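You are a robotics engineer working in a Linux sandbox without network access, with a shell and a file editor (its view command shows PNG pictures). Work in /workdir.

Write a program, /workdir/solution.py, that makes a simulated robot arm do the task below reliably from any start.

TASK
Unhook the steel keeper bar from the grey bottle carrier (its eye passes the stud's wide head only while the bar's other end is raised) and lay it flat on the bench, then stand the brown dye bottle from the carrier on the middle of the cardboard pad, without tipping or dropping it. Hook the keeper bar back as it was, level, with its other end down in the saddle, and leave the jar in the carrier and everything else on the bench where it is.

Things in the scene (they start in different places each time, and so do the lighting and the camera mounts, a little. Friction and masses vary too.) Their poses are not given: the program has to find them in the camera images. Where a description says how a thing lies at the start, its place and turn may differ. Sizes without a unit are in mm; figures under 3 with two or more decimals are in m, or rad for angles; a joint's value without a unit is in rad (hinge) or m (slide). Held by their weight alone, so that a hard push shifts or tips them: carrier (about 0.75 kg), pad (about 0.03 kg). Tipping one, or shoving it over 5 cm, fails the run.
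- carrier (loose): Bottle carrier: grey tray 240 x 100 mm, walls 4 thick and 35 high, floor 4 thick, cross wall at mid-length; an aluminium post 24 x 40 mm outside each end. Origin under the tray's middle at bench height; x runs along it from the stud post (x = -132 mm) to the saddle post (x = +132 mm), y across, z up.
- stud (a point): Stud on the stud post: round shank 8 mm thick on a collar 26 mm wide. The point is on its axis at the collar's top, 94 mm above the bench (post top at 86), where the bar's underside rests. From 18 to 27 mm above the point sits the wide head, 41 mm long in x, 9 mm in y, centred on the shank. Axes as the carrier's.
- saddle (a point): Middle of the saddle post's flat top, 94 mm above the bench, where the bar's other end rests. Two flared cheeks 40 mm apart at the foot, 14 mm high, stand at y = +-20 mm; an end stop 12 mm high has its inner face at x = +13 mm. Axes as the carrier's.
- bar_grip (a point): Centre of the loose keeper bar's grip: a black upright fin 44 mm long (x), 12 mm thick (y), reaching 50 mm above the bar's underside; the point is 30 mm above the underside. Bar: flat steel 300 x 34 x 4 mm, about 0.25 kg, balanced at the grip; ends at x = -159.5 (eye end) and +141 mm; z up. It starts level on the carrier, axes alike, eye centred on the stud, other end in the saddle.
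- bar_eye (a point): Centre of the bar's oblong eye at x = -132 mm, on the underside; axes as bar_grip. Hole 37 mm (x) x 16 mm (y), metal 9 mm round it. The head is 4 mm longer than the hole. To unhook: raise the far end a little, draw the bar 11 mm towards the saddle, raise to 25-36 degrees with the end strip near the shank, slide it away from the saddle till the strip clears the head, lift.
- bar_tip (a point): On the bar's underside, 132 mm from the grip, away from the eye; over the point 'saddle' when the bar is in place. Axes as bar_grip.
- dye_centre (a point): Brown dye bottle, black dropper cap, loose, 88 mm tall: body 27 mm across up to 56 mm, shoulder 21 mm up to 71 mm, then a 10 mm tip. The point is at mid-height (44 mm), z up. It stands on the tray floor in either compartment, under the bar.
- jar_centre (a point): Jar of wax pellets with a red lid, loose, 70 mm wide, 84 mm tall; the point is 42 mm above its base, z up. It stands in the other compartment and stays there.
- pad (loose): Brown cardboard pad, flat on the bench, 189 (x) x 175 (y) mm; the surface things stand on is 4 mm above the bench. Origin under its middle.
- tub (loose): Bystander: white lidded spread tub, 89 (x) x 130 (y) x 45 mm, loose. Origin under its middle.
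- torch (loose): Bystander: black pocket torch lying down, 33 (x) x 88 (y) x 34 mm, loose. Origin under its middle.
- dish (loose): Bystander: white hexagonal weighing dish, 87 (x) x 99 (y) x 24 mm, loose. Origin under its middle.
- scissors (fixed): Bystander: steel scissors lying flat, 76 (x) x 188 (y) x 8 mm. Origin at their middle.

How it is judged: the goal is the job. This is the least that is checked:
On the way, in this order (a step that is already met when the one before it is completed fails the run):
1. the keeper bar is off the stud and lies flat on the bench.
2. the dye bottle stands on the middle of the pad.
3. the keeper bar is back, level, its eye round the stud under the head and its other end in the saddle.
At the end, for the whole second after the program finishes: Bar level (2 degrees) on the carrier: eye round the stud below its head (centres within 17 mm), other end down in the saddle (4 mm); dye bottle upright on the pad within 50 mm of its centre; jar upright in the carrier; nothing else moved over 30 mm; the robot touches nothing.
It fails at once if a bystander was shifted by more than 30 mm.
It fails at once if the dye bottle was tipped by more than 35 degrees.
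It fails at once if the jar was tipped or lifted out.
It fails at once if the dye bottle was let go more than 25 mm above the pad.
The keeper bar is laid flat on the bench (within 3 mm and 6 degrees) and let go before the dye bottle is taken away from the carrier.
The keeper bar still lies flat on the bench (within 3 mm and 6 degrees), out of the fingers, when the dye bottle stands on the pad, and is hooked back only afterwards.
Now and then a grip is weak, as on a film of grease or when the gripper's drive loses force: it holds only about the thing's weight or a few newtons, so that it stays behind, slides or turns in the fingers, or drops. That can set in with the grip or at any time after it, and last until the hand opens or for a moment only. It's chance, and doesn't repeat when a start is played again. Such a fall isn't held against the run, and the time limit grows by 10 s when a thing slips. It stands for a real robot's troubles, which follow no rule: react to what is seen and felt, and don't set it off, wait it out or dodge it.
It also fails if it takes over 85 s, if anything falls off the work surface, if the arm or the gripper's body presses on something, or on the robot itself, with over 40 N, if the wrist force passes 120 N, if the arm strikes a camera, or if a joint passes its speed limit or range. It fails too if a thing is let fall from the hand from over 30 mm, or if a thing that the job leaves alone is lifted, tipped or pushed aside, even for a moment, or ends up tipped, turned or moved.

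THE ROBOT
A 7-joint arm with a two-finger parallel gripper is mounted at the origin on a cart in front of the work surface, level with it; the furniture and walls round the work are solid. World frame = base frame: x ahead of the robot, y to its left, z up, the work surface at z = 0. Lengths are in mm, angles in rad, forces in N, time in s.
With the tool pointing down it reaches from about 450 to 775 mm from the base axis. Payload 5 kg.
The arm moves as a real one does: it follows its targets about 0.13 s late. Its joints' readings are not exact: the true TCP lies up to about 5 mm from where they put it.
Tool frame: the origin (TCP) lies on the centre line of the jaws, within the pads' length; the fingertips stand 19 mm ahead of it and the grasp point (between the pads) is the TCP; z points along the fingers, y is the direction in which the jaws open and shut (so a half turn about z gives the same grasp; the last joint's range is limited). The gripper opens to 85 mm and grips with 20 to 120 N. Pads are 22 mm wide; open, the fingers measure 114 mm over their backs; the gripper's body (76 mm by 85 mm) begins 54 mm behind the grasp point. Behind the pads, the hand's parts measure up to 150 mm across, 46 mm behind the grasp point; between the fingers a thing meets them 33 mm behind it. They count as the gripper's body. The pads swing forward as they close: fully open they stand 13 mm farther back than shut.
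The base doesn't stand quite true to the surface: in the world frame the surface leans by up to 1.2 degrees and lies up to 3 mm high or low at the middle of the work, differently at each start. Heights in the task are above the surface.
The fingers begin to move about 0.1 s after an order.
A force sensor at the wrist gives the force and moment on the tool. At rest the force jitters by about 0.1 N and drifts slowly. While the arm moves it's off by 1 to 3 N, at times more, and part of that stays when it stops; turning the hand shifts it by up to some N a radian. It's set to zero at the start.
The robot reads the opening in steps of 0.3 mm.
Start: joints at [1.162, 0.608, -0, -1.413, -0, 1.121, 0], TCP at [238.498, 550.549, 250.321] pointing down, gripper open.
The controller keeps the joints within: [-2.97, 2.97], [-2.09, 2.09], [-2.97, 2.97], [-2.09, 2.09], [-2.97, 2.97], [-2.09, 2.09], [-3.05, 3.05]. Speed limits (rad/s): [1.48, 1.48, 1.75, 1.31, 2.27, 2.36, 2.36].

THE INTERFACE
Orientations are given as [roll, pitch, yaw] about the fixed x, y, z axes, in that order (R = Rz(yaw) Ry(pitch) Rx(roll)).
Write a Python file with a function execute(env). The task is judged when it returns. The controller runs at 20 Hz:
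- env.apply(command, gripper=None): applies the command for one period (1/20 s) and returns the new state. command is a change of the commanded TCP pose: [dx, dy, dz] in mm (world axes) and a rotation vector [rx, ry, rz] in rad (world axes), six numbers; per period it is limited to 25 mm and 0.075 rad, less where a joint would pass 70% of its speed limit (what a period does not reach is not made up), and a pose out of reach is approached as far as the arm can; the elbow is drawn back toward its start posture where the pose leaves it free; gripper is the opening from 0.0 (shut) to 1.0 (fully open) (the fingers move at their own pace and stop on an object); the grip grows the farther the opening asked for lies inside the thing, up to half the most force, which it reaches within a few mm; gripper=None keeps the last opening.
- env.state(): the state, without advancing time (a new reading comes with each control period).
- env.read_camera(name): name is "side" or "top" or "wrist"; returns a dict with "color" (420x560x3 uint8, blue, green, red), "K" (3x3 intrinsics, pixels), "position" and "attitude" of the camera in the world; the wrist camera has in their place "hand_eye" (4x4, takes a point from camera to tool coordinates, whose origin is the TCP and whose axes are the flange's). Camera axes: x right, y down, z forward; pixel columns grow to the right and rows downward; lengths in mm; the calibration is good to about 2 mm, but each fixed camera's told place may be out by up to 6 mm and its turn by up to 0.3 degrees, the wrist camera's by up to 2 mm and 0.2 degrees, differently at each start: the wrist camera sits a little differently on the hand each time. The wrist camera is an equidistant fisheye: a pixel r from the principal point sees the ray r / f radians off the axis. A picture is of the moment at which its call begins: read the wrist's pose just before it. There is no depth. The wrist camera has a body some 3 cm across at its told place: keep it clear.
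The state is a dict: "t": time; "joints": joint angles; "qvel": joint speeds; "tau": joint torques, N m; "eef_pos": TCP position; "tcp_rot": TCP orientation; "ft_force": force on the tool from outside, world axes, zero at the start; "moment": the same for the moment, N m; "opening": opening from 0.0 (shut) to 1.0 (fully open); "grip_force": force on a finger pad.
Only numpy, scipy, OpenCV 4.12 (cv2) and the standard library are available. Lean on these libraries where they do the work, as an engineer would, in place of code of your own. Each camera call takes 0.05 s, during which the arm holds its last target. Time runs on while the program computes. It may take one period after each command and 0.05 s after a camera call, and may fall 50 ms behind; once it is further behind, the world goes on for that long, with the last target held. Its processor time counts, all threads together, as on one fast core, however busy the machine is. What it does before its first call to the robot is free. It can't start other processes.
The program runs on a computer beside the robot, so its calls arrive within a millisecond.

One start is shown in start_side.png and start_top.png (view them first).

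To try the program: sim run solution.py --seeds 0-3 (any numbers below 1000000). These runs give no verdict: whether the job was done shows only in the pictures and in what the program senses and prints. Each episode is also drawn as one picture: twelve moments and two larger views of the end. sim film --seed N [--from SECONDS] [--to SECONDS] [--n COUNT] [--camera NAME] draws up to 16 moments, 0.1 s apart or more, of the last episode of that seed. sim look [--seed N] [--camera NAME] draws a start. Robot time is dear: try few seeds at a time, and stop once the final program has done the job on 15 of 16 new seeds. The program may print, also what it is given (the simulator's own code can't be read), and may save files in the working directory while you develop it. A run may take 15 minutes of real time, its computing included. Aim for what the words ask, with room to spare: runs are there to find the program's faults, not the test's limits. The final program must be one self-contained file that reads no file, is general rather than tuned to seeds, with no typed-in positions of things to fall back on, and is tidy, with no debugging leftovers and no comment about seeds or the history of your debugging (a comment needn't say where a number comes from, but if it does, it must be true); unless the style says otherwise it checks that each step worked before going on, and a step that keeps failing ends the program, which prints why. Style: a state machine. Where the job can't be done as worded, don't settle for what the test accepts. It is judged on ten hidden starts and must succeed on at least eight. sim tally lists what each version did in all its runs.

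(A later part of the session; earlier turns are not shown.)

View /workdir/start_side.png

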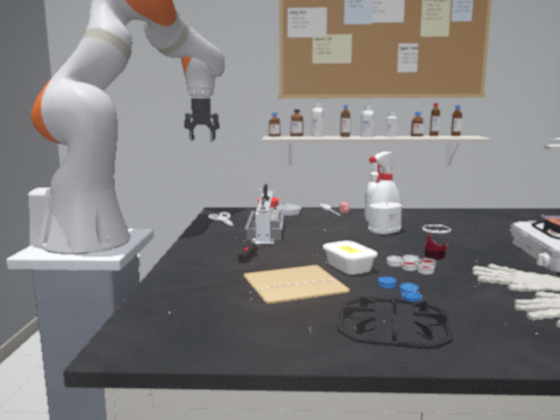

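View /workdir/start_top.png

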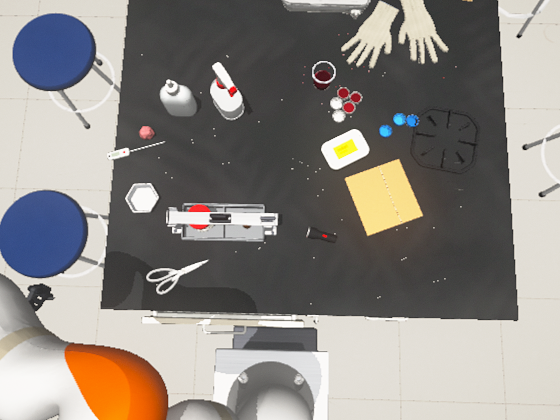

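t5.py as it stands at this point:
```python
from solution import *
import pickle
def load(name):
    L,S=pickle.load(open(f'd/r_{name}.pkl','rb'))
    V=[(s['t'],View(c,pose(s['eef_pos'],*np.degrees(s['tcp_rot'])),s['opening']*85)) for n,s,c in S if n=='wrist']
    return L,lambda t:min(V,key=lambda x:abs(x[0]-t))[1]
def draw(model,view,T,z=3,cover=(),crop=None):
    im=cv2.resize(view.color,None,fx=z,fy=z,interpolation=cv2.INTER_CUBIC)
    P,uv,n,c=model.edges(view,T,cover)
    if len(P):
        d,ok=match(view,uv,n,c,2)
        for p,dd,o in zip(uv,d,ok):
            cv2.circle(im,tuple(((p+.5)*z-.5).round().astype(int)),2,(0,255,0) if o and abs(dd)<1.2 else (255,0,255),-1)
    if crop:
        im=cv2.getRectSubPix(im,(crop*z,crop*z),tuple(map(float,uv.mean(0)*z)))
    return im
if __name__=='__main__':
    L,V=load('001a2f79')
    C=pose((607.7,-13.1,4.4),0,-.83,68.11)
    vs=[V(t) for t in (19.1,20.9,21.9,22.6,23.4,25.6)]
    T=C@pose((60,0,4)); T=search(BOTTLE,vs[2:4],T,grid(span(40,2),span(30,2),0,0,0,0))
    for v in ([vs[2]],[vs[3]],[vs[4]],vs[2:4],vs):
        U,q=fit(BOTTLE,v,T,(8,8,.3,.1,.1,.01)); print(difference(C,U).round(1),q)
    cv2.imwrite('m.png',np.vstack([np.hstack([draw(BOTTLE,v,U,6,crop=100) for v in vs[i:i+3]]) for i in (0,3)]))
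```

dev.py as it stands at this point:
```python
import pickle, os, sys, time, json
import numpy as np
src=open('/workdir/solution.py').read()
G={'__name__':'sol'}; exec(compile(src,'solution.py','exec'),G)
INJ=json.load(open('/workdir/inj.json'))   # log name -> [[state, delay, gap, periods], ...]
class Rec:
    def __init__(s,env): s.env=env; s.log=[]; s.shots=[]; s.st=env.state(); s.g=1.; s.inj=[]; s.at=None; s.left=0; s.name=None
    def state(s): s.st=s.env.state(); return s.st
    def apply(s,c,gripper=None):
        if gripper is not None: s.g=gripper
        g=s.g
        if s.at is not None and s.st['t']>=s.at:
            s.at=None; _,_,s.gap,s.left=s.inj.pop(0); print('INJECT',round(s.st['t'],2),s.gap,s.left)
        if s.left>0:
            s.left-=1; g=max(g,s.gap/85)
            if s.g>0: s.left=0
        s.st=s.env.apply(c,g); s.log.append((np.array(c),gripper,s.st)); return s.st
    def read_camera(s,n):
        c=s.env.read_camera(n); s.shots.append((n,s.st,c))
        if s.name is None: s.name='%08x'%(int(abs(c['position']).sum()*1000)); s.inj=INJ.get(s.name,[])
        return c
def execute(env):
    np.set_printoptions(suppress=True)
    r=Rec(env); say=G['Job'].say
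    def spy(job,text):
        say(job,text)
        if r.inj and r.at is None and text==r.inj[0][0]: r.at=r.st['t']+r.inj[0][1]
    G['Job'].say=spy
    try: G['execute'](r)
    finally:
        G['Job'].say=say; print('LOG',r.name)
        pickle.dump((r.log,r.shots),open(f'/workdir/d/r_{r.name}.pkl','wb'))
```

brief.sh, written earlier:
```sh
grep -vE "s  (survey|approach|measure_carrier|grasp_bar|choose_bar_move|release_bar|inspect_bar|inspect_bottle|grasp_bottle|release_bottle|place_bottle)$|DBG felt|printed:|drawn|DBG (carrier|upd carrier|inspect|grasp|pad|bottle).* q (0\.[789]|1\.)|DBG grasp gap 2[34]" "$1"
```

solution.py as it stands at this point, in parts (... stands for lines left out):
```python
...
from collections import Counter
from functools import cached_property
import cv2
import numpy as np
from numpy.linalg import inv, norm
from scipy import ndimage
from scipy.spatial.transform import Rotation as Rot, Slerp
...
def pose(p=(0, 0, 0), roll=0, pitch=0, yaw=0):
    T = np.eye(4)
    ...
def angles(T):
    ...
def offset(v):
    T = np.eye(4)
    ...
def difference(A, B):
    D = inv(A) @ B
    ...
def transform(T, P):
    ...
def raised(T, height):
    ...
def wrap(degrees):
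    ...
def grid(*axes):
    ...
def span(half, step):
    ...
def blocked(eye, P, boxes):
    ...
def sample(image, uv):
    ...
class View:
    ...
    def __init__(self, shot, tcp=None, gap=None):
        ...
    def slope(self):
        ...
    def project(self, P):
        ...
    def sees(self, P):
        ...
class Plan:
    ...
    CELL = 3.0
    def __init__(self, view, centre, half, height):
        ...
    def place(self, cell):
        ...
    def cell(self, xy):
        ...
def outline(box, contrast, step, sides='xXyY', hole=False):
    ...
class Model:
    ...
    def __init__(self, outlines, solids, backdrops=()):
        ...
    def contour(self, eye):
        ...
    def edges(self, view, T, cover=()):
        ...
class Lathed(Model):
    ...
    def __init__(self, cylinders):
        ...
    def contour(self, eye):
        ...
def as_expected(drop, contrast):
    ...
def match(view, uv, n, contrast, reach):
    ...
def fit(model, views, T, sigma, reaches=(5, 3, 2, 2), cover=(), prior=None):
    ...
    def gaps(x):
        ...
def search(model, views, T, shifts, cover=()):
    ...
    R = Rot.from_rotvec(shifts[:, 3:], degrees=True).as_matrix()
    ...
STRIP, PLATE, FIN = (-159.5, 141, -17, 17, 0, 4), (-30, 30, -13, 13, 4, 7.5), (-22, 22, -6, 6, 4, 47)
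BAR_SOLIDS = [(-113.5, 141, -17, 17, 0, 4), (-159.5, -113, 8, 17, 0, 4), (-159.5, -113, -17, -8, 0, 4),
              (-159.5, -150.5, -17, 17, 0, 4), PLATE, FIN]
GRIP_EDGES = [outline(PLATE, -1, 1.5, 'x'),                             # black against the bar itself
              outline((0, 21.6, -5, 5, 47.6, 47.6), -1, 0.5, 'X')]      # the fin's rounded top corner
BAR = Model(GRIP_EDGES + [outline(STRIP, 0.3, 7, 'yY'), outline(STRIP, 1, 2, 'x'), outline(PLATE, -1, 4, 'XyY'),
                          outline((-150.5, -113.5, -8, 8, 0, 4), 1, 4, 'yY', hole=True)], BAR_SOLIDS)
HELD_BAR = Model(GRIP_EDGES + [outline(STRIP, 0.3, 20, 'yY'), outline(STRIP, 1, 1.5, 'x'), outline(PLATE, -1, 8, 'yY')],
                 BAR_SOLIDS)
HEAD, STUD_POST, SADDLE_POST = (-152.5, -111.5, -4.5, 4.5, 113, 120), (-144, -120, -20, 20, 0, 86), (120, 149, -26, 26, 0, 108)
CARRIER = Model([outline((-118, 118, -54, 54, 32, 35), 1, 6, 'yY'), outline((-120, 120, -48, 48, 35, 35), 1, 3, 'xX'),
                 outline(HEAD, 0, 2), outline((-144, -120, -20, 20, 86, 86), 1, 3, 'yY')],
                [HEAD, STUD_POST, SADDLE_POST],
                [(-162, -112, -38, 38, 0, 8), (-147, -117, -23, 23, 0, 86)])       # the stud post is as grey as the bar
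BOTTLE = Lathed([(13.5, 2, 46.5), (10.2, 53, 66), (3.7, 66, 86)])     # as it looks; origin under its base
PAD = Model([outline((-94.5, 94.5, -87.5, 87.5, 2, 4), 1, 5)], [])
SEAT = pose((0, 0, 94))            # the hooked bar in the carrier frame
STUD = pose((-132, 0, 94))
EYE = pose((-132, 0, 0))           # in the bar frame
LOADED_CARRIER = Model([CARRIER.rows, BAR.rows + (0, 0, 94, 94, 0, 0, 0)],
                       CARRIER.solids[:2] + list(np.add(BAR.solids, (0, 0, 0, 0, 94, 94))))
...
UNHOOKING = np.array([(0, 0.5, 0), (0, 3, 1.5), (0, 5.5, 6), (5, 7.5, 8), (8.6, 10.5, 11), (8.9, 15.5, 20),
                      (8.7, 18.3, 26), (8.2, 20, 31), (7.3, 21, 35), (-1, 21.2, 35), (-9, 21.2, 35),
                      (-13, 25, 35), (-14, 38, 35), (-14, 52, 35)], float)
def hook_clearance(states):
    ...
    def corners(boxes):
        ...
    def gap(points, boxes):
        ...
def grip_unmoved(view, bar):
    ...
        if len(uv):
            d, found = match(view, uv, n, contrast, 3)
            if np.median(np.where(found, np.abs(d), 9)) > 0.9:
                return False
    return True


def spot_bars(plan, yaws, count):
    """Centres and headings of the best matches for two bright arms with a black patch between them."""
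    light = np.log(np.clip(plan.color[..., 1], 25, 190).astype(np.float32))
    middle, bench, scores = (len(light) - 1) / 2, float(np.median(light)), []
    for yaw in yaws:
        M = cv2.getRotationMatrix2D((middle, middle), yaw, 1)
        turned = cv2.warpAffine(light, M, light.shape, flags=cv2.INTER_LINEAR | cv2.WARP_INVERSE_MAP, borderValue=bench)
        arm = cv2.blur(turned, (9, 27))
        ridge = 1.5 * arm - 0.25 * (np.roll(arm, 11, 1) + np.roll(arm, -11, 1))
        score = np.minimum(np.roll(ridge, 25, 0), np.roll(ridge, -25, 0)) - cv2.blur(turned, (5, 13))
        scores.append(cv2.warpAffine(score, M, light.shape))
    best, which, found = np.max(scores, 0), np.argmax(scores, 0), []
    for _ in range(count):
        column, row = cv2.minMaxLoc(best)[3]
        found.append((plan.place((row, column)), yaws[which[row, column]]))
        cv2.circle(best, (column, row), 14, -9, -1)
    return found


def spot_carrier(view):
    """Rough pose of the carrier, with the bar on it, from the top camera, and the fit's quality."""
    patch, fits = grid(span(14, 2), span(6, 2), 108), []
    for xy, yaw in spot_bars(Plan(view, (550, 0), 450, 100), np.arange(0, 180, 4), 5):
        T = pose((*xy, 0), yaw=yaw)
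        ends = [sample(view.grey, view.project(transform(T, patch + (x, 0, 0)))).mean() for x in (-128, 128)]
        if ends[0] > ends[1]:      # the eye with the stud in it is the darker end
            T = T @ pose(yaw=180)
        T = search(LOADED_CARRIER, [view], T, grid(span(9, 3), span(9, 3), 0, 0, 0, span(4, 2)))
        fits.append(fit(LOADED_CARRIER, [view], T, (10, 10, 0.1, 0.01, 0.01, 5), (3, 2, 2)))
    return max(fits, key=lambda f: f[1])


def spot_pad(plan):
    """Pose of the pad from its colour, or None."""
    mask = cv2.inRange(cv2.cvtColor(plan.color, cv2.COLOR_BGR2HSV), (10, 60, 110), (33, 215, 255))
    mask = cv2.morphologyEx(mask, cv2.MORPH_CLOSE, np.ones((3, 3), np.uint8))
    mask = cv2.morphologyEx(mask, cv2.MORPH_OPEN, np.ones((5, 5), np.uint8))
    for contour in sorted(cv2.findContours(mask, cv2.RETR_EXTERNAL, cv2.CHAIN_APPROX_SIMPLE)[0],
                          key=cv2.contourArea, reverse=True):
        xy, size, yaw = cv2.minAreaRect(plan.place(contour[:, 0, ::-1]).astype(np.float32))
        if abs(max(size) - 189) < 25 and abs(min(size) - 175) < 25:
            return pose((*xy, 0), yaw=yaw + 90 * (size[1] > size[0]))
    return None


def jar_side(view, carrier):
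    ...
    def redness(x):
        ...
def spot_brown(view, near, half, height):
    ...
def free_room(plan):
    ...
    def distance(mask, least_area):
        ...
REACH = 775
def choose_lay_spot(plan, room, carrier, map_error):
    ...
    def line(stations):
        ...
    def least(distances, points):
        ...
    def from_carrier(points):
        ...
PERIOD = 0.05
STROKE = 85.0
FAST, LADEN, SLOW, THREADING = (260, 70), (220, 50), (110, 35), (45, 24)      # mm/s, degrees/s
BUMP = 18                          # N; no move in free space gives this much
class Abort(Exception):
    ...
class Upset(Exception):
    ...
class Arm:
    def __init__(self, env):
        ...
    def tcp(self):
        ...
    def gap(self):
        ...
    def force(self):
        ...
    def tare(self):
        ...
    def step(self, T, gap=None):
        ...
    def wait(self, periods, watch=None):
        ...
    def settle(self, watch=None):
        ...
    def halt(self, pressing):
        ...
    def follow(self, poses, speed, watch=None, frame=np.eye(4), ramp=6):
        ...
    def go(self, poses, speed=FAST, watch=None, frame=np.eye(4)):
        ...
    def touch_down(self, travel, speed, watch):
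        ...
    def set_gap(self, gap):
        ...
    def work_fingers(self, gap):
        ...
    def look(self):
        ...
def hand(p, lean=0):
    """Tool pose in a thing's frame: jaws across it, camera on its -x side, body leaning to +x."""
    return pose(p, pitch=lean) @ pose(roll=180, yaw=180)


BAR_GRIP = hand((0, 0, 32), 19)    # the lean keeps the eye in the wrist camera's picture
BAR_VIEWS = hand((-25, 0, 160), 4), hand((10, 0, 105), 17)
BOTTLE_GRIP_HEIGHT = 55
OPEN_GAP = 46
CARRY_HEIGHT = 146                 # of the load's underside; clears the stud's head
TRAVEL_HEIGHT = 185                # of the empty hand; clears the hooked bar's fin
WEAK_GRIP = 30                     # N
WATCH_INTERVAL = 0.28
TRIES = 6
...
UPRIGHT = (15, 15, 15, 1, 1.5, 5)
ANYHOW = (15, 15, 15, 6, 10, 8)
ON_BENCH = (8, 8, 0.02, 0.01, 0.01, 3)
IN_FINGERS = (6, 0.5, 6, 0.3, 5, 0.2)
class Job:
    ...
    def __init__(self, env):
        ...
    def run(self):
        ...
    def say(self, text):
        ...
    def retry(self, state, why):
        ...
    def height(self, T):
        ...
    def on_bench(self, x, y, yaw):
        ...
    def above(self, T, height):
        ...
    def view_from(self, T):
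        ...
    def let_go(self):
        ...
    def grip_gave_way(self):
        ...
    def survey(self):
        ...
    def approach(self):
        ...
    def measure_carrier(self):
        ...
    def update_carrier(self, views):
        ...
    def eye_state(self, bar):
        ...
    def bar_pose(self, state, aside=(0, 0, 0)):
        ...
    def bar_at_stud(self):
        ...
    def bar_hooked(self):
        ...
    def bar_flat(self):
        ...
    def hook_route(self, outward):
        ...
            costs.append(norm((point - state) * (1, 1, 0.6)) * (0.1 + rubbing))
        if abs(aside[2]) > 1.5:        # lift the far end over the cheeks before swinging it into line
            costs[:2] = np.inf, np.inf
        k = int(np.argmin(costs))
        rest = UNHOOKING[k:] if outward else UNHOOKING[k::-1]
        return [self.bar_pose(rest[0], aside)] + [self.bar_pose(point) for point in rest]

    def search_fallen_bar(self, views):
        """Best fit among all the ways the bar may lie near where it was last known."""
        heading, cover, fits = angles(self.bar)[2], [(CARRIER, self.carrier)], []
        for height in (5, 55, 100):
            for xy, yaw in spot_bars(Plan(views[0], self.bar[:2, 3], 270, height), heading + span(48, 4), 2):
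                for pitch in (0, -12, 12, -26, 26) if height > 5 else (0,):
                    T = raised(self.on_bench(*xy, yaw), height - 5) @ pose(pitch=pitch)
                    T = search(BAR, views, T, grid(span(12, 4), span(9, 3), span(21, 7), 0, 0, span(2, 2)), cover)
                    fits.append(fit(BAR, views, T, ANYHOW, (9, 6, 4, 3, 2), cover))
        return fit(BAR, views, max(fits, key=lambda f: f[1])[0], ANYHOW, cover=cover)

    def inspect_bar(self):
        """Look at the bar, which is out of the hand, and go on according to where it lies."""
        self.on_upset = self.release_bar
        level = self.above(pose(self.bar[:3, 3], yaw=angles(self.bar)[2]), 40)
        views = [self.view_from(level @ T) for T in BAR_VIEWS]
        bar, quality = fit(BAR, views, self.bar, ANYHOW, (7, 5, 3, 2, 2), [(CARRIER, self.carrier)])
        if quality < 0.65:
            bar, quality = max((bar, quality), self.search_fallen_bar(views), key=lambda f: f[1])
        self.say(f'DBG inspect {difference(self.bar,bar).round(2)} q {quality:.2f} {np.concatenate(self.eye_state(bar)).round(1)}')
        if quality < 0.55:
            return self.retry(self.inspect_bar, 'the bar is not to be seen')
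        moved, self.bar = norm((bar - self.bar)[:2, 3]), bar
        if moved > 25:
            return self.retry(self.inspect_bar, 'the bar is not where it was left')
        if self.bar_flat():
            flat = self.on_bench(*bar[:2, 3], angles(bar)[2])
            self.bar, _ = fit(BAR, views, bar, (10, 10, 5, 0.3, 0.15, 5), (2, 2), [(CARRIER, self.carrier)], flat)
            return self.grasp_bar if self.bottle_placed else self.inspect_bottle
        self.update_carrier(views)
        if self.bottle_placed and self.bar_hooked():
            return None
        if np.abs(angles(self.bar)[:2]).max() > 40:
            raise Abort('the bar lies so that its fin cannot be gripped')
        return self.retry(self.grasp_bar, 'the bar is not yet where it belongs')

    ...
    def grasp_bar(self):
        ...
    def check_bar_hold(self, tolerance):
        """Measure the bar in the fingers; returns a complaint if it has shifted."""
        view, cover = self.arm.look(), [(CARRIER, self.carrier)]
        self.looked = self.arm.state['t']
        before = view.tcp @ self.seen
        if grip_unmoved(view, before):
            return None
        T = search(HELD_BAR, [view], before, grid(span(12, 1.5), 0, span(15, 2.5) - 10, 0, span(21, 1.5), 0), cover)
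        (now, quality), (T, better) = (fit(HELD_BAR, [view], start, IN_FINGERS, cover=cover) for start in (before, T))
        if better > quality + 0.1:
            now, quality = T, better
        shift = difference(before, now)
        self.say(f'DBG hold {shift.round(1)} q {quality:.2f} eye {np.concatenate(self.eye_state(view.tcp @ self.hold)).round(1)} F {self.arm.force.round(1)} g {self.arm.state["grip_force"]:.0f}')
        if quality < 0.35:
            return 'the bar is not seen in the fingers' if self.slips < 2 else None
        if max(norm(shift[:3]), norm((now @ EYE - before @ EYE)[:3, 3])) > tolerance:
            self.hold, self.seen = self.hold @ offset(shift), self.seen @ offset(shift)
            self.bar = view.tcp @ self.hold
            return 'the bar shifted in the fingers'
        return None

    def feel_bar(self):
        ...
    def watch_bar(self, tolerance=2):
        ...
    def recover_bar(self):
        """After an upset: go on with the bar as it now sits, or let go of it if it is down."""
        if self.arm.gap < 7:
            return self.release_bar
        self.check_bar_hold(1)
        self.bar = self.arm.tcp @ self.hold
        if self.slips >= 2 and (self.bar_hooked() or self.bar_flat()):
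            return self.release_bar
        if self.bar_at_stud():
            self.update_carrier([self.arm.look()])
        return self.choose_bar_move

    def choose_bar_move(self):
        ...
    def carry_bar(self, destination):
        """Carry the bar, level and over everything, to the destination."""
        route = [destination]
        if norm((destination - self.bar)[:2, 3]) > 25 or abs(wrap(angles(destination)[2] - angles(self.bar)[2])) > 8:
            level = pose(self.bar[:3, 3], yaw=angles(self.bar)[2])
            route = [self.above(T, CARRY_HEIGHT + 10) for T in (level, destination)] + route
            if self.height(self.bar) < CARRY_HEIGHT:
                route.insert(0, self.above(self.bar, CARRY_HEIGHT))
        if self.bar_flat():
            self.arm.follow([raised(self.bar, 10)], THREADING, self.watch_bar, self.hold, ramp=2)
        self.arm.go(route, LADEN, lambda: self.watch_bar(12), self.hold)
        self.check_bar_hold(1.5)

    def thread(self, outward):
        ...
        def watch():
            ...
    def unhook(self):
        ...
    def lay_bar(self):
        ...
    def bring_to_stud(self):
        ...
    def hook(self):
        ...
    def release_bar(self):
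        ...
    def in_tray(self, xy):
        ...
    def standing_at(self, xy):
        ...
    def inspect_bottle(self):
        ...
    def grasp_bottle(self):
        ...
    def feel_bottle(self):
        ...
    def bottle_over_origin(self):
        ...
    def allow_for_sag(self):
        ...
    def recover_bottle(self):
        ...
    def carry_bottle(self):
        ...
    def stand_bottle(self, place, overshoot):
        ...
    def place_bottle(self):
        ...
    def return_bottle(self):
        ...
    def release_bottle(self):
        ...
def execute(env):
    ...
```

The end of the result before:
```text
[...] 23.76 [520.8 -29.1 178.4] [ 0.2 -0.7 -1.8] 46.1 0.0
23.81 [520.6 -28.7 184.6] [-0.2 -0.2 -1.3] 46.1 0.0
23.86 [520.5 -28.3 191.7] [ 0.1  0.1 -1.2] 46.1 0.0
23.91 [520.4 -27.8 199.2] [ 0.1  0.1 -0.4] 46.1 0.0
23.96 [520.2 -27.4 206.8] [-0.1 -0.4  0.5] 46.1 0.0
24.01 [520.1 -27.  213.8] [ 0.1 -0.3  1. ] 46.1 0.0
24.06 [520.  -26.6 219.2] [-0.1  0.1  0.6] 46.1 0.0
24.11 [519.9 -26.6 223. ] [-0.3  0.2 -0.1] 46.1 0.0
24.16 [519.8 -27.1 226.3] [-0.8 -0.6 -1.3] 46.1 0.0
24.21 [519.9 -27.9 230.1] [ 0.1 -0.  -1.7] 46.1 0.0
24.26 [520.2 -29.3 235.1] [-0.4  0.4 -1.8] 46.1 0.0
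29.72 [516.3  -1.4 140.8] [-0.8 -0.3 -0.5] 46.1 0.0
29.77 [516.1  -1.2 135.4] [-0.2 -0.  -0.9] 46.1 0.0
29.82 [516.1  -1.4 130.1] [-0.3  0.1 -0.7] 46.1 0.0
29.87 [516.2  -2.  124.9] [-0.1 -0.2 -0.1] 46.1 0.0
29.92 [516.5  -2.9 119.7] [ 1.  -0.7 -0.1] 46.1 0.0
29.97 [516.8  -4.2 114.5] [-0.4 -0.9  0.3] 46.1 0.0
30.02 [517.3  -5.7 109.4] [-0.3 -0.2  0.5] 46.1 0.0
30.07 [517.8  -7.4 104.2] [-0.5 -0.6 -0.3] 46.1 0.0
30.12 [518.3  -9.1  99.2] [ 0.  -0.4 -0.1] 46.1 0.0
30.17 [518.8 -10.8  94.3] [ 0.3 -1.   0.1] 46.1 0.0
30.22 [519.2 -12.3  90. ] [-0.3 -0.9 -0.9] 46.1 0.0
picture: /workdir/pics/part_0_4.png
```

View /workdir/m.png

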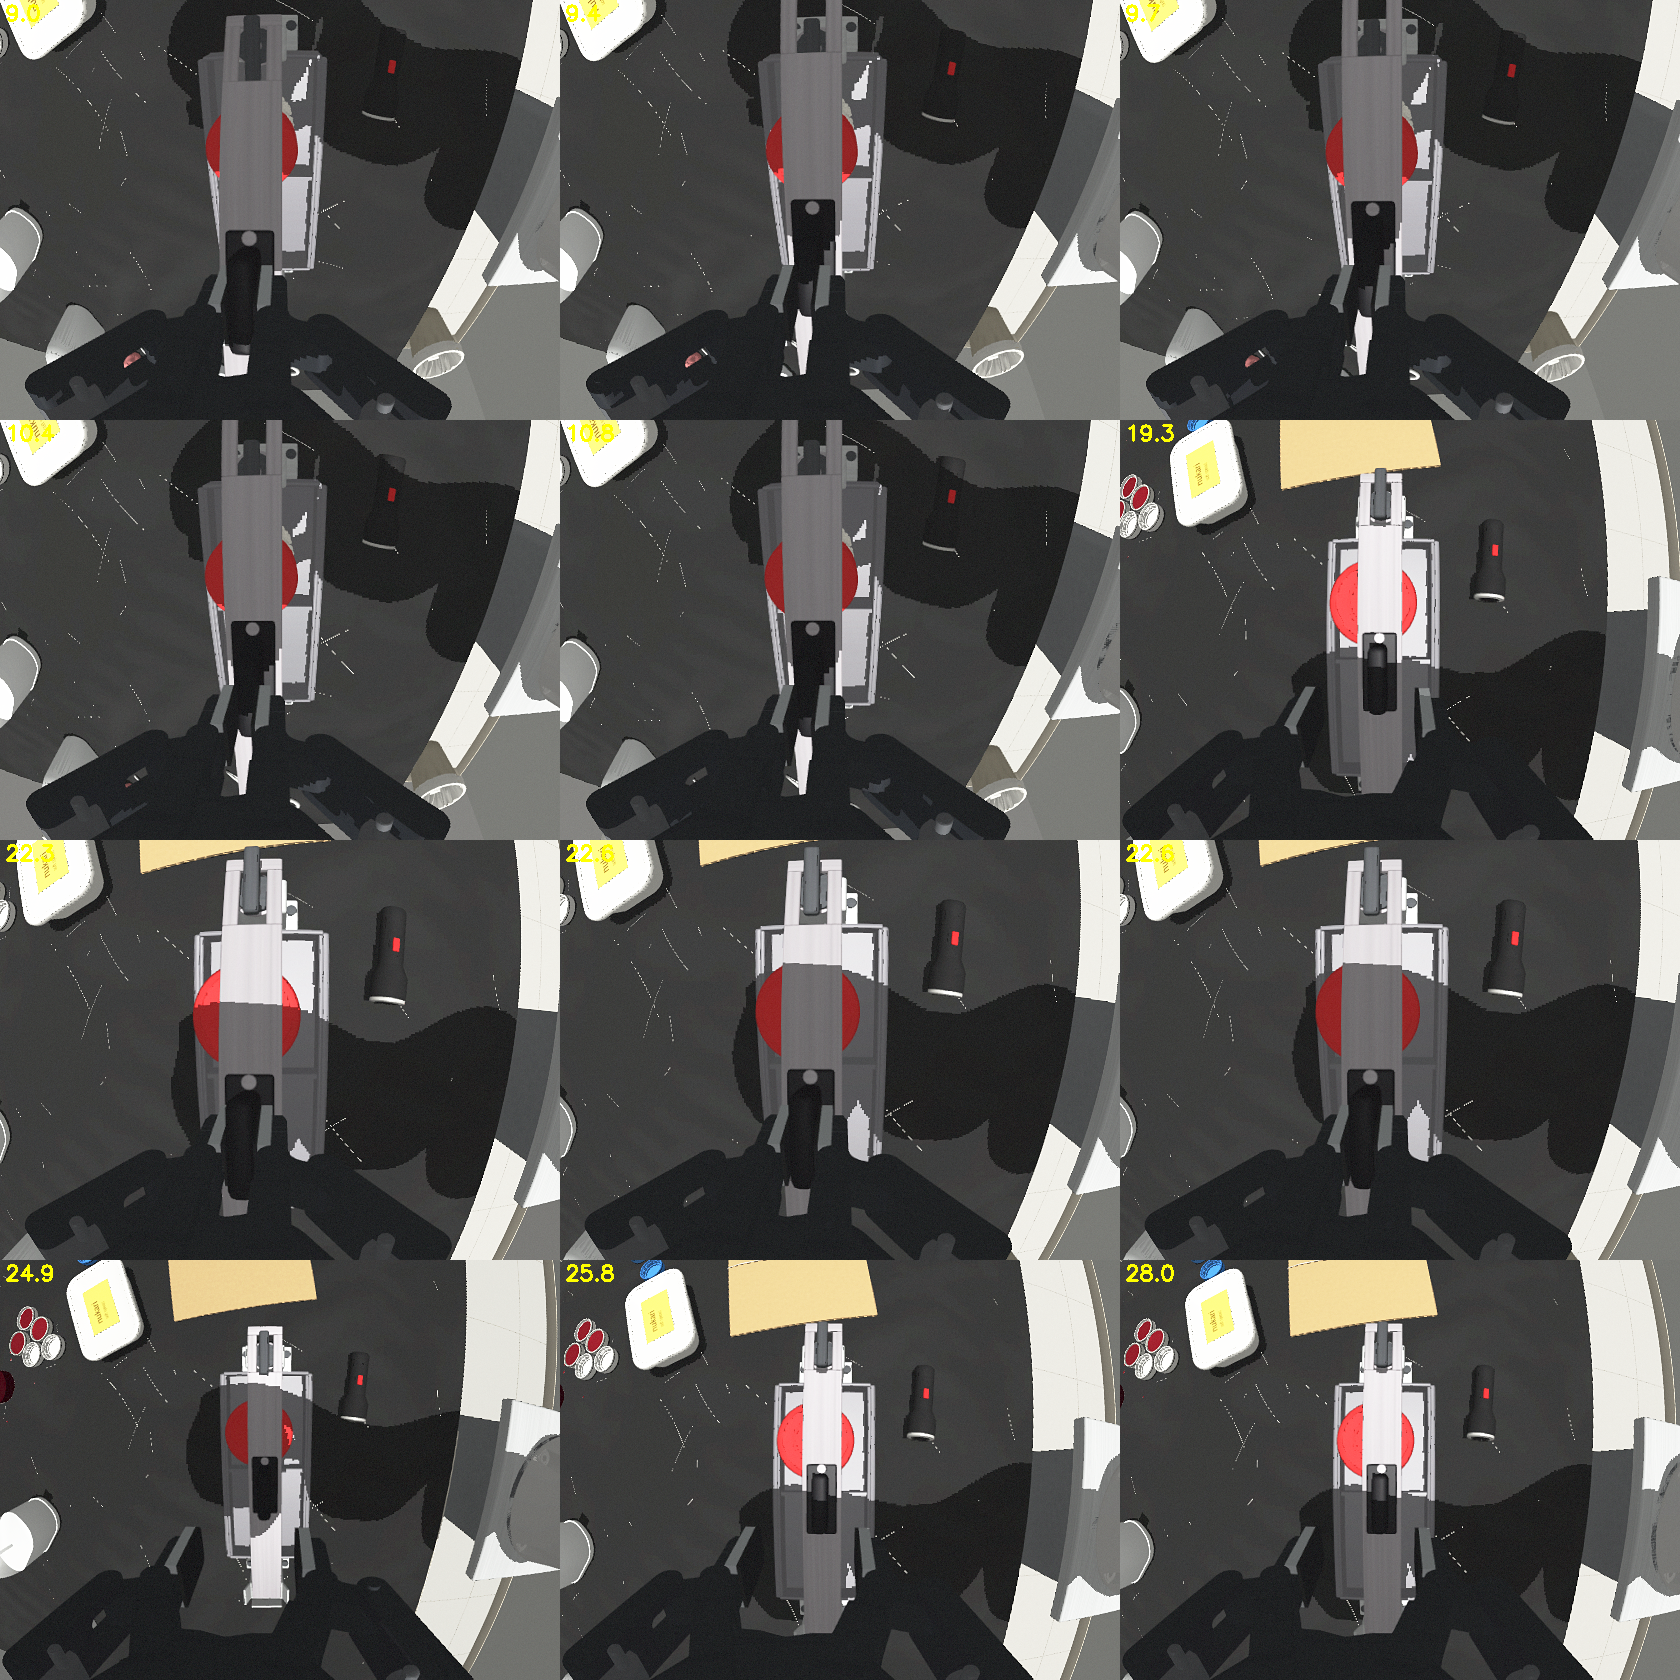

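```bash
cd /workdir; cp d/r_001a1531.pkl d/r_fall3.pkl; cat > t9.py <<'E'
from t5 import *
L,V=load('fall3')
C=pose((525,-22.9,-1.3),-1.44,-.38,93.99); views=[V(24.9),V(25.8)]; cover=[(CARRIER,C)]
T,q=fit(BAR,views,C@SEAT,ANYHOW,(9,6,4,3,2),cover); print(difference(C@SEAT,T).round(1),q)
for h in (5,55,100):
    pl=Plan(views[0],C[:2,3],270,h)
    for xy,yaw in spot_bars(pl,94+span(48,4),2):
        U=pose((*xy,h-5),yaw=yaw); print(h,difference(C@SEAT,U).round(1))
        S=search(BAR, views, U, grid(span(12, 4), span(9, 3), span(21, 7), 0, 0, span(2, 2)), cover)
        F,q=fit(BAR,views,S,ANYHOW,(9,6,4,3,2),cover); print('    ',difference(C@SEAT,S).round(1),difference(C@SEAT,F).round(1),q)
cv2.imwrite('m.png',np.hstack([draw(BAR,v,T,3,cover)[:,500:1100] for v in views]))
E
python3 t9.py
```

View /workdir/m.png

```text
[-1.8 -0.2 -1.6 -0.6  0.8 -0. ] 0.9693877551020408
5 [ 24.2   1.3 -92.8   1.5   0.3   4. ]
     [ 24.5  -2.2 -71.9   1.4   0.4   2. ] [ 7.1 -0.1 -6.3  2.  -9.1  0.4] 0.7349397590361446
5 [ 2.312e+02  3.800e+01 -9.330e+01  1.500e+00  2.000e-01  1.600e+01]
     [ 2.245e+02  3.240e+01 -7.240e+01  1.500e+00  2.000e-01  1.400e+01] [ 2.164e+02  2.980e+01 -6.240e+01 -1.000e-01  8.900e+00  1.230e+01] 0.1262135922330097
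55 [250.9 227.8 -38.6   1.4   0.4  -4. ]
     [250.5 225.3 -59.7   1.4   0.4  -4. ] [257.5 221.8 -60.9   1.3  -1.1  -1.6] 0.125
55 [204.6  38.6 -43.1   1.5   0.   28. ]
     [215.8  34.6 -50.2   1.5  -0.   30. ] [213.8  37.7 -56.5   2.4   2.   32. ] 0.225
100 [255.  238.4   6.6   1.4   0.4   0. ]
     [243.1 238.1  20.7   1.4   0.4  -2. ] [261.6 236.8  23.2  -0.4   5.1  -0.5] 0.0
100 [216.6 205.    6.    1.4   0.4  -4. ]
     [204.1 200.4 -15.    1.4   0.4  -2. ] [213.8 206.1 -24.5  -0.8  -4.6  -5. ] 0.275
```

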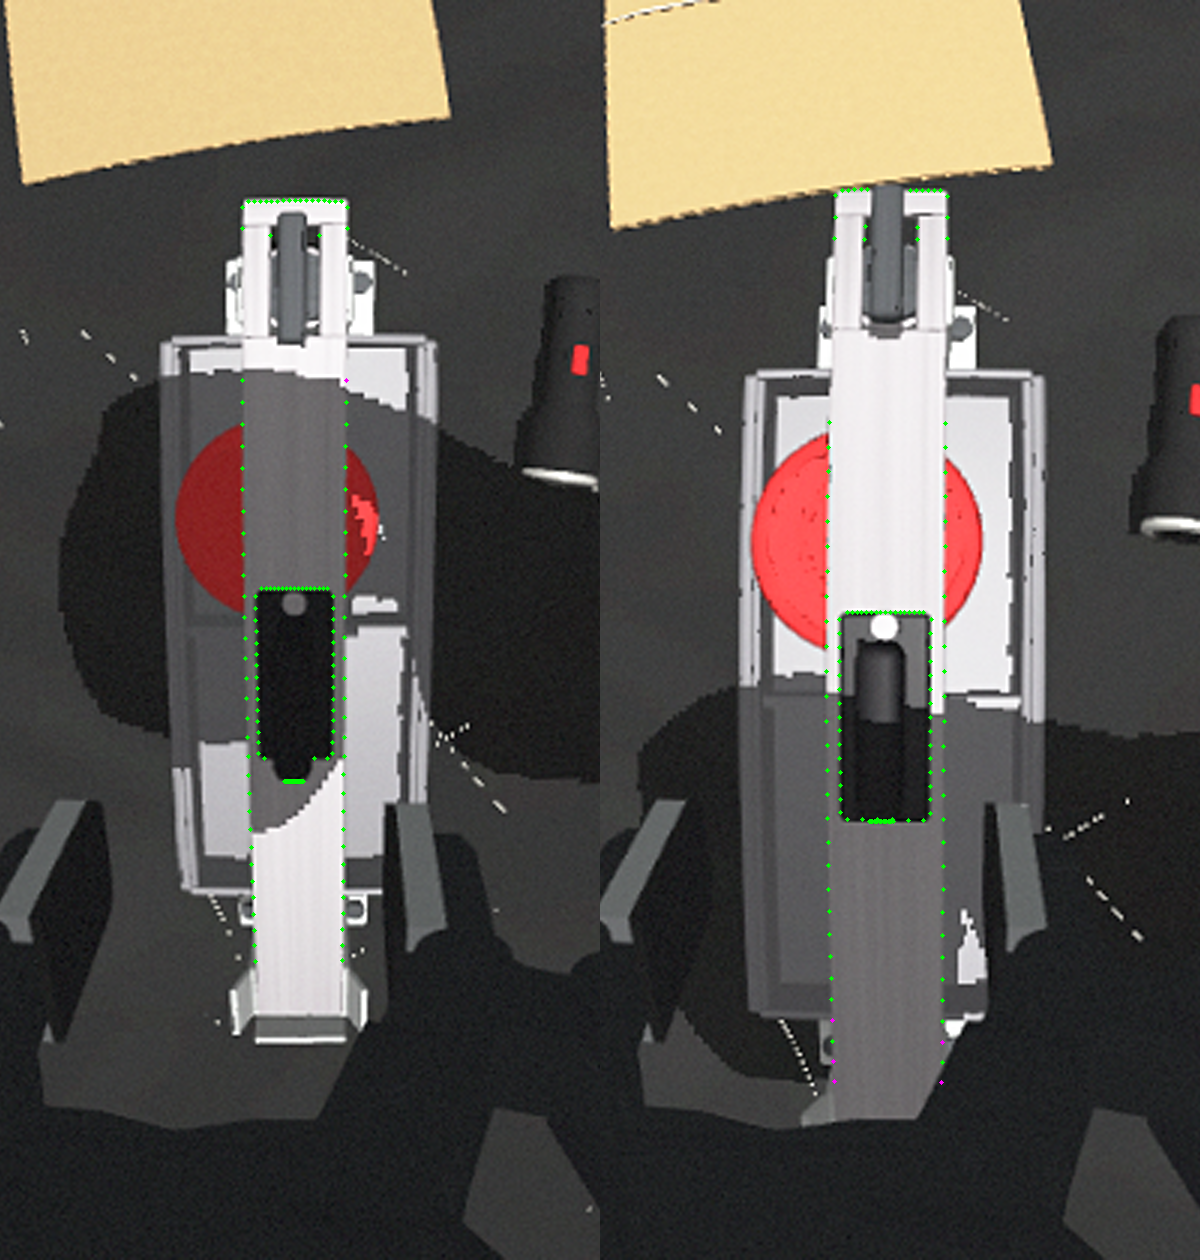

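```bash
cd /workdir; python3 - <<'E'
s=open('solution.py').read()
def rep(a,b,n=1):
    global s
    assert a in s,a
    s=s.replace(a,b)
rep("def spot_bars(plan, yaws, count):","def spot_bars(plan, yaws, count, within):")
rep("    best, which, found = np.max(scores, 0), np.argmax(scores, 0), []\n","    best, which, found = np.max(scores, 0), np.argmax(scores, 0), []\n    best[np.hypot(plan.axis, plan.axis[:, None]) > within] = -9\n")
rep("np.arange(0, 180, 4), 5):","np.arange(0, 180, 4), 6, 380):")
rep("def spot_pad(",'''def track_held_bar(view, before, cover):
    """Pose of the bar after it has slid or turned in the fingers, and the fit's quality."""
    best = fit(HELD_BAR, [view], before, IN_FINGERS, cover=cover)
    for step in (1.5, 3, 4.5):
        if best[1] > 0.9:
            break
        for start in (before, best[0]):
            T = search(HELD_BAR, [view], start, grid(span(4, 0.7) * step - step, 0, span(4, 1) * step - 2 * step, 0,
                                                     span(4, 1) * step, 0), cover)
            T, _ = fit(HELD_BAR, [view], T, np.multiply(IN_FINGERS, (3, 1, 3, 1, 3, 1)), (8, 5, 3), cover)
            best = max(best, fit(HELD_BAR, [view], T, IN_FINGERS, (3, 2), cover), key=lambda f: f[1])
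    return best


def spot_pad(''')
a=s.index("        T = search(HELD_BAR, [view], before, grid(span(12"); b=s.index("        shift = difference(before, now)")
s=s[:a]+"        now, quality = track_held_bar(view, before, cover)\n"+s[b:]
rep("        if quality < 0.35:\n            return 'the bar is not seen","        if quality < 0.7:\n            return 'the bar is not seen")
a=s.index("    def search_fallen_bar("); b=s.index("        if self.bar_flat():\n            flat")
s=s[:a]+'''    def search_fallen_bar(self, views):
        """Best fit among the ways the bar may have come to lie: on the stud, or anywhere near where it was."""
        starts = [self.bar_pose((0, z, slope), (0, 0, yaw))
                  for z, slope in ((0, 0), (0, 3), (27, -6), (16, 20)) for yaw in (0, -7, 7)]
        for height, pitches in ((0, (0,)), (50, (-20, 20)), (95, (-12, 0, 12))):
            plan = Plan(views[0], self.bar[:2, 3], 240, self.carrier[2, 3] + height + 5)
            for xy, yaw in spot_bars(plan, angles(self.bar)[2] + span(48, 4), 2, 130):
                starts += [raised(self.on_bench(*xy, yaw), height) @ pose(pitch=pitch) for pitch in pitches]
        shifts = grid(span(12, 3), span(9, 3), span(8, 8), 0, 0, span(3, 1.5))
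        fits = [fit(BAR, views, search(BAR, views, T, shifts), ANYHOW, (9, 6, 4, 3, 2)) for T in starts]
        return fit(BAR, views, max(fits, key=lambda f: f[1])[0], ANYHOW)

    def inspect_bar(self):
        """Look at the bar, which is out of the hand, and go on according to where it lies."""
        self.on_upset = self.release_bar
        level = self.above(pose(self.bar[:3, 3], yaw=angles(self.bar)[2]), 40)
        views = [self.view_from(level @ T) for T in BAR_VIEWS]
        bar, quality = fit(BAR, views, self.bar, ANYHOW, (7, 5, 3, 2, 2), [(CARRIER, self.carrier)])
        if quality < 0.8:
            views.append(self.view_from(level @ BAR_SIDE_VIEW))
            bar, quality = self.search_fallen_bar(views)
        self.say(f'DBG inspect {difference(self.bar,bar).round(2)} q {quality:.2f} {np.concatenate(self.eye_state(bar)).round(1)}')
        if quality < 0.65:
            return self.retry(self.inspect_bar, 'the bar is not seen lying with its fin up')
        moved, self.bar = norm((bar - self.bar)[:3, 3]), bar
        if moved > 25:
            return self.retry(self.inspect_bar, 'the bar is not where it was left')
'''+s[b:]
rep("BOTTLE_GRIP_HEIGHT = ","BAR_SIDE_VIEW = hand((0, -55, 130), 10)\nBOTTLE_GRIP_HEIGHT = ")
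rep("""        if self.slips >= 2 and (self.bar_hooked() or self.bar_flat()):
            return self.release_bar
""","""        (_, z, slope), _ = self.eye_state(self.bar)
        nearly_seated = self.bar_at_stud() and z < 8 and slope < 4
        if self.slips >= 2 and (nearly_seated or self.bar_flat()):
            return self.release_bar
""")
open('solution.py','w').write(s)
E
cat > t9.py <<'E'
from t5 import *
import time
np.set_printoptions(suppress=True)
L,V=load('fall3')
C=pose((525,-22.9,-1.3),-1.44,-.38,93.99); views=[V(24.9),V(25.8)]; cover=[(CARRIER,C)]
j=Job.__new__(Job); j.carrier=C; j.bar=j.bar_pose((8,12,14))
t=time.time(); T,q=j.search_fallen_bar(views); print(difference(C@SEAT,T).round(1),q,time.time()-t)
for h in (5,55,100):
    for xy,yaw in spot_bars(Plan(views[0],C[:2,3],240,h),94+span(48,4),2,130): print(h,difference(C@SEAT,pose((*xy,h-5),yaw=yaw)).round(1))
v0=V(6.0); S,q=fit(HELD_BAR,[v0],C@SEAT,IN_FINGERS,cover=cover); H=inv(v0.tcp)@S
for tt in (9.0,9.4,9.7,10.1,10.4,10.8,12,14,16):
    v=V(tt); t=time.time(); T,q=track_held_bar(v,v.tcp@H,cover); print(tt,difference(v.tcp@H,T).round(1),round(q,2),round(time.time()-t,2))
E
python3 t9.py
```

```text
[-1.9 -0.1 -1.5 -0.5  0.8 -0. ] 0.9122137404580153 1.6765828132629395
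5 [ 24.2   1.3 -92.8   1.5   0.3   4. ]
5 [-44.4 -33.  -93.2   1.4   0.4  -4. ]
55 [  6.3  -1.7 -42.8   1.4   0.4   0. ]
55 [-43.6 -28.3 -43.1   1.4   0.5  -8. ]
100 [-5.3 -2.   2.3  1.4  0.4 -4. ]
100 [-48.9 -23.    2.1   1.4   0.5  -8. ]
9.0 [-2.1 -0.  -0.3  0.  -0.  -0. ] 1.0 0.01
9.4 [-22.3  -0.  -27.8   0.   19.3   0. ] 1.0 0.13
9.7 [-20.9  -0.  -27.9  -0.   17.1   0.1] 1.0 0.09
10.1 [-21.1  -0.1 -28.3  -0.   17.8  -0. ] 1.0 0.13
10.4 [-21.   -0.1 -27.8  -0.   17.1   0. ] 1.0 0.14
10.8 [-21.3  -0.1 -28.4   0.   18.1  -0. ] 0.95 0.13
12 [-21.   -0.  -28.3   0.   17.6  -0. ] 1.0 0.09
14 [-21.   -0.1 -28.4   0.   17.6  -0. ] 1.0 0.09
16 [-20.7  -0.1 -28.5   0.   17.2   0. ] 1.0 0.12
```

```bash
cd /workdir; cat > inj.json <<'E'
{"001a5eda":[["unhook",1.4,14,12],["bring_to_stud",0.6,14,12]],
"001a889d":[["unhook",2.5,14,12],["carry_bottle",0.15,30,12]],
"001a1531":[["hook",2.6,14,12]],
"001a42dc":[["lay_bar",3.5,14,12],["hook",3.4,14,12]]}
E
sim run dev.py --seeds 1-4 > o.txt; sh brief.sh o.txt; grep "DBG inspect" o.txt
```

```text
seed 1: ran (59.67 s, 0.37 s of it while the program computed)
  peaks (forces smoothed over 0.04 s; joint_speed as a share of its limit): {'wrist_N': 14.86, 'joint_speed': 0.51}
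      5.9 s  unhook
    INJECT 7.26 14 12
      7.5 s  DBG dip
      7.6 s  the grip went weak
      7.9 s  turning back with the bar
      7.9 s  recover_bar
      7.9 s  DBG hold [-18.6   0.1 -53.5  -0.1  20.   -0.2] q 1.00 eye [ 8.6 14.4 18.2  0.   0.  -0. ] F [ 0.5 -0.4  0.1] g 0
     10.5 s  the bar is not yet where it belongs
     12.2 s  unhook
     16.8 s  lay_bar
     22.1 s  DBG touch [-0.1 -0.1 -0.4 -0.   0.   0. ] [ 0.2 -0.3  0.8]
     26.6 s  DBG upd carrier [-0.23  0.03  0.    0.   -0.   -0.11] q 0.55
     29.2 s  carry_bottle
     33.8 s  DBG touch [0.  0.2 3.3 0.  0.  0. ] [-0.1  0.5  2.7]
     40.8 s  bring_to_stud
    INJECT 41.42 14 12
     41.6 s  DBG dip
     41.7 s  DBG hold [  1.4  -1.  -57.4   0.3   1.3  -0.3] q 0.91 eye [  72.3  -38.4   -0.1 -174.9   -0.3    8.2] F [-0.6  0.1 -0.6] g 0
     42.2 s  the bar shifted in the fingers
     42.2 s  recover_bar
     42.2 s  DBG hold [ 0.1 -0.5 -5.7 -0.  -2.8  0.1] q 1.00 eye [  73.9  -81.3   -1.3 -175.    -0.     7.8] F [-0.1 -0.1 -0.1] g 0
     42.2 s  bring_to_stud
     42.5 s  the bar left the fingers
     42.5 s  recover_bar
     47.5 s  bring_to_stud
     51.1 s  hook
     58.2 s  done
    LOG 001a5eda
seed 2: ran (62.19 s, 0.34 s of it while the program computed)
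  peaks (forces smoothed over 0.04 s; joint_speed as a share of its limit): {'wrist_N': 23.07, 'joint_speed': 0.6}
      5.9 s  unhook
    INJECT 8.42 14 12
      8.6 s  DBG dip
      8.6 s  DBG hold [ -9.8   0.1 -29.7   0.    8.1   0. ] q 1.00 eye [ 8.1 19.9 31.1  0.1  0.  -0. ] F [-0.9 -0.3 -0.7] g 0
      9.0 s  the bar shifted in the fingers
      9.0 s  recover_bar
      9.0 s  DBG hold [-16.5  -2.5 -56.9   0.1  27.5   0.2] q 0.88 eye [ 6.5  6.4 23.9  0.1 -0.   0. ] F [-0.1 -0.  -0.2] g 0
      9.1 s  unhook
      9.2 s  the grip went weak
      9.4 s  turning back with the bar
      9.4 s  recover_bar
     12.3 s  the bar is not yet where it belongs
     14.1 s  unhook
     18.7 s  lay_bar
     24.3 s  DBG touch [-0.   0.1 -1.5  0.   0.1  0. ] [-0.1 -0.2  0.7]
     31.1 s  carry_bottle
    INJECT 31.27 30 12
     31.4 s  DBG dip
     31.6 s  the grip went weak
     32.0 s  turning back with the bottle
     32.0 s  recover_bottle
     32.0 s  return_bottle
     32.3 s  the bottle slid in the fingers
     32.3 s  recover_bottle
     36.6 s  carry_bottle
     42.5 s  DBG touch [ 0. -0.  2. -0. -0.  0.] [-0.3  0.4  1.8]
     50.0 s  bring_to_stud
     53.6 s  hook
     60.7 s  done
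    LOG 001a889d
seed 3: ran (47.14 s, 0.29 s of it while the program computed)
  peaks (forces smoothed over 0.04 s; joint_speed as a share of its limit): {'wrist_N': 18.51, 'joint_speed': 0.7}
      6.0 s  unhook
      7.7 s  DBG dip
      7.8 s  DBG hold [-1.7 -0.  -3.7  0.   0.7 -0. ] q 1.00 eye [ 8.7 14.6 18.7  0.2  0.  -0. ] F [-0.3  0.3 -2.9] g 63
      8.2 s  the bar shifted in the fingers
      8.2 s  recover_bar
      8.2 s  unhook
     11.2 s  lay_bar
     16.3 s  DBG touch [-0.  -0.2  0.4 -0.   0.   0. ] [-0.2 -0.5  1.9]
    DBG miss [-0.27 -5.75 -0.01 -0.07  0.64 -0.01]
     23.7 s  carry_bottle
     28.9 s  DBG touch [ 0. -0.  3. -0. -0.  0.] [-0.1  0.2  0.4]
     30.5 s  DBG bottle [ 1.1 -0.7  0.1  0.   0.1 -0. ] q 0.67
     35.6 s  bring_to_stud
     39.2 s  hook
    INJECT 41.86 14 12
     42.0 s  DBG dip
     42.1 s  DBG hold [-12.   -0.2 -33.3  -0.   10.9  -0.1] q 1.00 eye [ 8.4 13.5 16.4  0.2  0.  -0. ] F [-0.4 -0.2  0.5] g 0
     42.5 s  the bar shifted in the fingers
     42.5 s  recover_bar
     42.5 s  DBG hold [ -2.3  -2.1 -14.6   0.1   6.3   0.3] q 0.91 eye [ 1.3  2.6  4.6  0.2 -0.  -0.1] F [ 0.2  0.6 -0.2] g 0
     42.5 s  hook
     42.7 s  the grip went weak
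     42.8 s  DBG hold [-0.4 -0.1 -1.7 -0.   0.9  0. ] q 1.00 eye [-0.2  2.3 -0.8 -2.4  0.1  0.1] F [ 0.4  0.9 -0.1] g 0
     43.1 s  the bar left the fingers
     43.1 s  recover_bar
     45.7 s  done
    LOG 001a1531
seed 4: ran (57.53 s, 0.33 s of it while the program computed)
  peaks (forces smoothed over 0.04 s; joint_speed as a share of its limit): {'wrist_N': 19.01, 'joint_speed': 0.51}
      5.7 s  unhook
     10.2 s  lay_bar
    INJECT 13.68 14 12
     13.9 s  DBG dip
     14.0 s  the grip went weak
     14.9 s  DBG touch [ 0.  -0.1  4.4 -0.   0.  -0. ] [ 0.5 -0.1  0. ]
     19.5 s  DBG upd carrier [ 0.41 -0.56  0.    0.   -0.   -0.  ] q 0.61
     19.5 s  DBG bottle [11.6  0.1 -0.1 -0.  -0.  -0. ] q 0.69
     22.0 s  carry_bottle
     22.5 s  DBG dip
     22.6 s  the grip went weak
     23.0 s  turning back with the bottle
     23.0 s  recover_bottle
     23.0 s  return_bottle
     27.3 s  DBG touch [ 0.   0.  -0.2  0.   0.   0. ] [0.1 0.3 1.4]
     28.9 s  DBG upd carrier [-0.03 -0.05  0.    0.   -0.   -0.02] q 0.51
     31.4 s  carry_bottle
     37.3 s  DBG touch [-0.  -0.1  2.8 -0.   0.  -0. ] [-1.1  1.3  4.4]
     45.4 s  bring_to_stud
     49.1 s  hook
    INJECT 52.53 14 12
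     52.7 s  DBG dip
     52.9 s  the grip went weak
     52.9 s  DBG hold [ -0.1  -0.  -16.7   0.    5.6  -0. ] q 1.00 eye [ 0.3  5.   5.1  0.   0.  -0. ] F [-0.  -0.4  0.5] g 0
     53.3 s  the bar shifted in the fingers
     53.3 s  recover_bar
     53.3 s  DBG hold [ 0.2 -0.1  2.1  0.  -0.7  0. ] q 1.00 eye [ 0.9  0.5 -1.3  0.1  0.  -0. ] F [ 0.4 -0.1  0.4] g 0
     56.1 s  done
    LOG 001a42dc
4 run
     10.5 s  DBG inspect [-0.79  0.01  0.67 -1.72 -1.55  0.06] q 0.95 [ 0.3  0.3 -0.3  0.5 -1.7 -0.2]
     25.0 s  DBG inspect [-0.13 -0.47 -0.73 -2.38  0.42  0.07] q 0.98 [  71.   -94.    -0.5 -174.2   -2.4    8.1]
     38.7 s  DBG inspect [ 0.06 -0.15 -0.52 -2.09  0.32 -0.08] q 0.98 [  71.6  -93.9   -0.4 -174.2   -2.2    8.1]
     45.3 s  DBG inspect [-0.49 -0.7  -4.96 -2.27  1.93 -0.07] q 0.98 [  73.6  -94.1   -0.4 -176.2   -2.3    7.8]
     58.2 s  DBG inspect [-0.1   0.02 -0.84 -1.76  0.39 -0.01] q 0.95 [-0.   0.4 -0.4  0.1 -1.7 -0. ]
     12.3 s  DBG inspect [ 0.09 -0.19 -1.66 -1.17 -3.14  0.46] q 0.98 [ 3.9  0.6 -0.4 -3.2 -1.1  0.6]
     27.2 s  DBG inspect [-0.23 -0.09  0.49 -0.6   0.09  0.12] q 0.99 [ 74.5 -94.6  -0.2 150.4  -0.6   0.2]
     47.8 s  DBG inspect [-0.03 -0.19 -0.67 -0.56  0.41 -0.05] q 0.98 [ 74.3 -94.3  -0.4 150.4  -0.6   0.1]
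     60.7 s  DBG inspect [-0.01  0.15 -0.73 -0.08  0.33  0.01] q 0.99 [ 0.1  0.6 -0.3  0.3 -0.1  0. ]
     19.2 s  DBG inspect [ 0.09 -0.25 -1.02 -0.45  0.22  0.11] q 0.98 [  58.4  -94.1   -0.3 -150.    -0.5    0.1]
     33.4 s  DBG inspect [ 0.02 -0.04 -0.61 -0.26  0.25 -0.04] q 0.98 [  58.3  -94.1   -0.3 -150.    -0.3    0.1]
     45.7 s  DBG inspect [-0.76  0.03 -1.48 -0.38 -0.28  0.28] q 0.97 [-1.   0.2 -0.5 -3.  -0.3  0.4]
     17.8 s  DBG inspect [ 0.59 -0.08 -5.11 -1.21  0.2   0.17] q 0.97 [ 95.7 -94.2  -0.2 122.3  -1.2  16.2]
     43.2 s  DBG inspect [ 0.12 -0.09 -0.46 -0.88  0.27 -0.01] q 0.98 [ 95.4 -94.1  -0.3 122.9  -0.9  16.2]
     56.1 s  DBG inspect [-0.03 -0.02  0.8  -2.15 -0.49  0.13] q 0.95 [ 1.1  0.8 -0.1 -0.4 -2.1  0.1]
```

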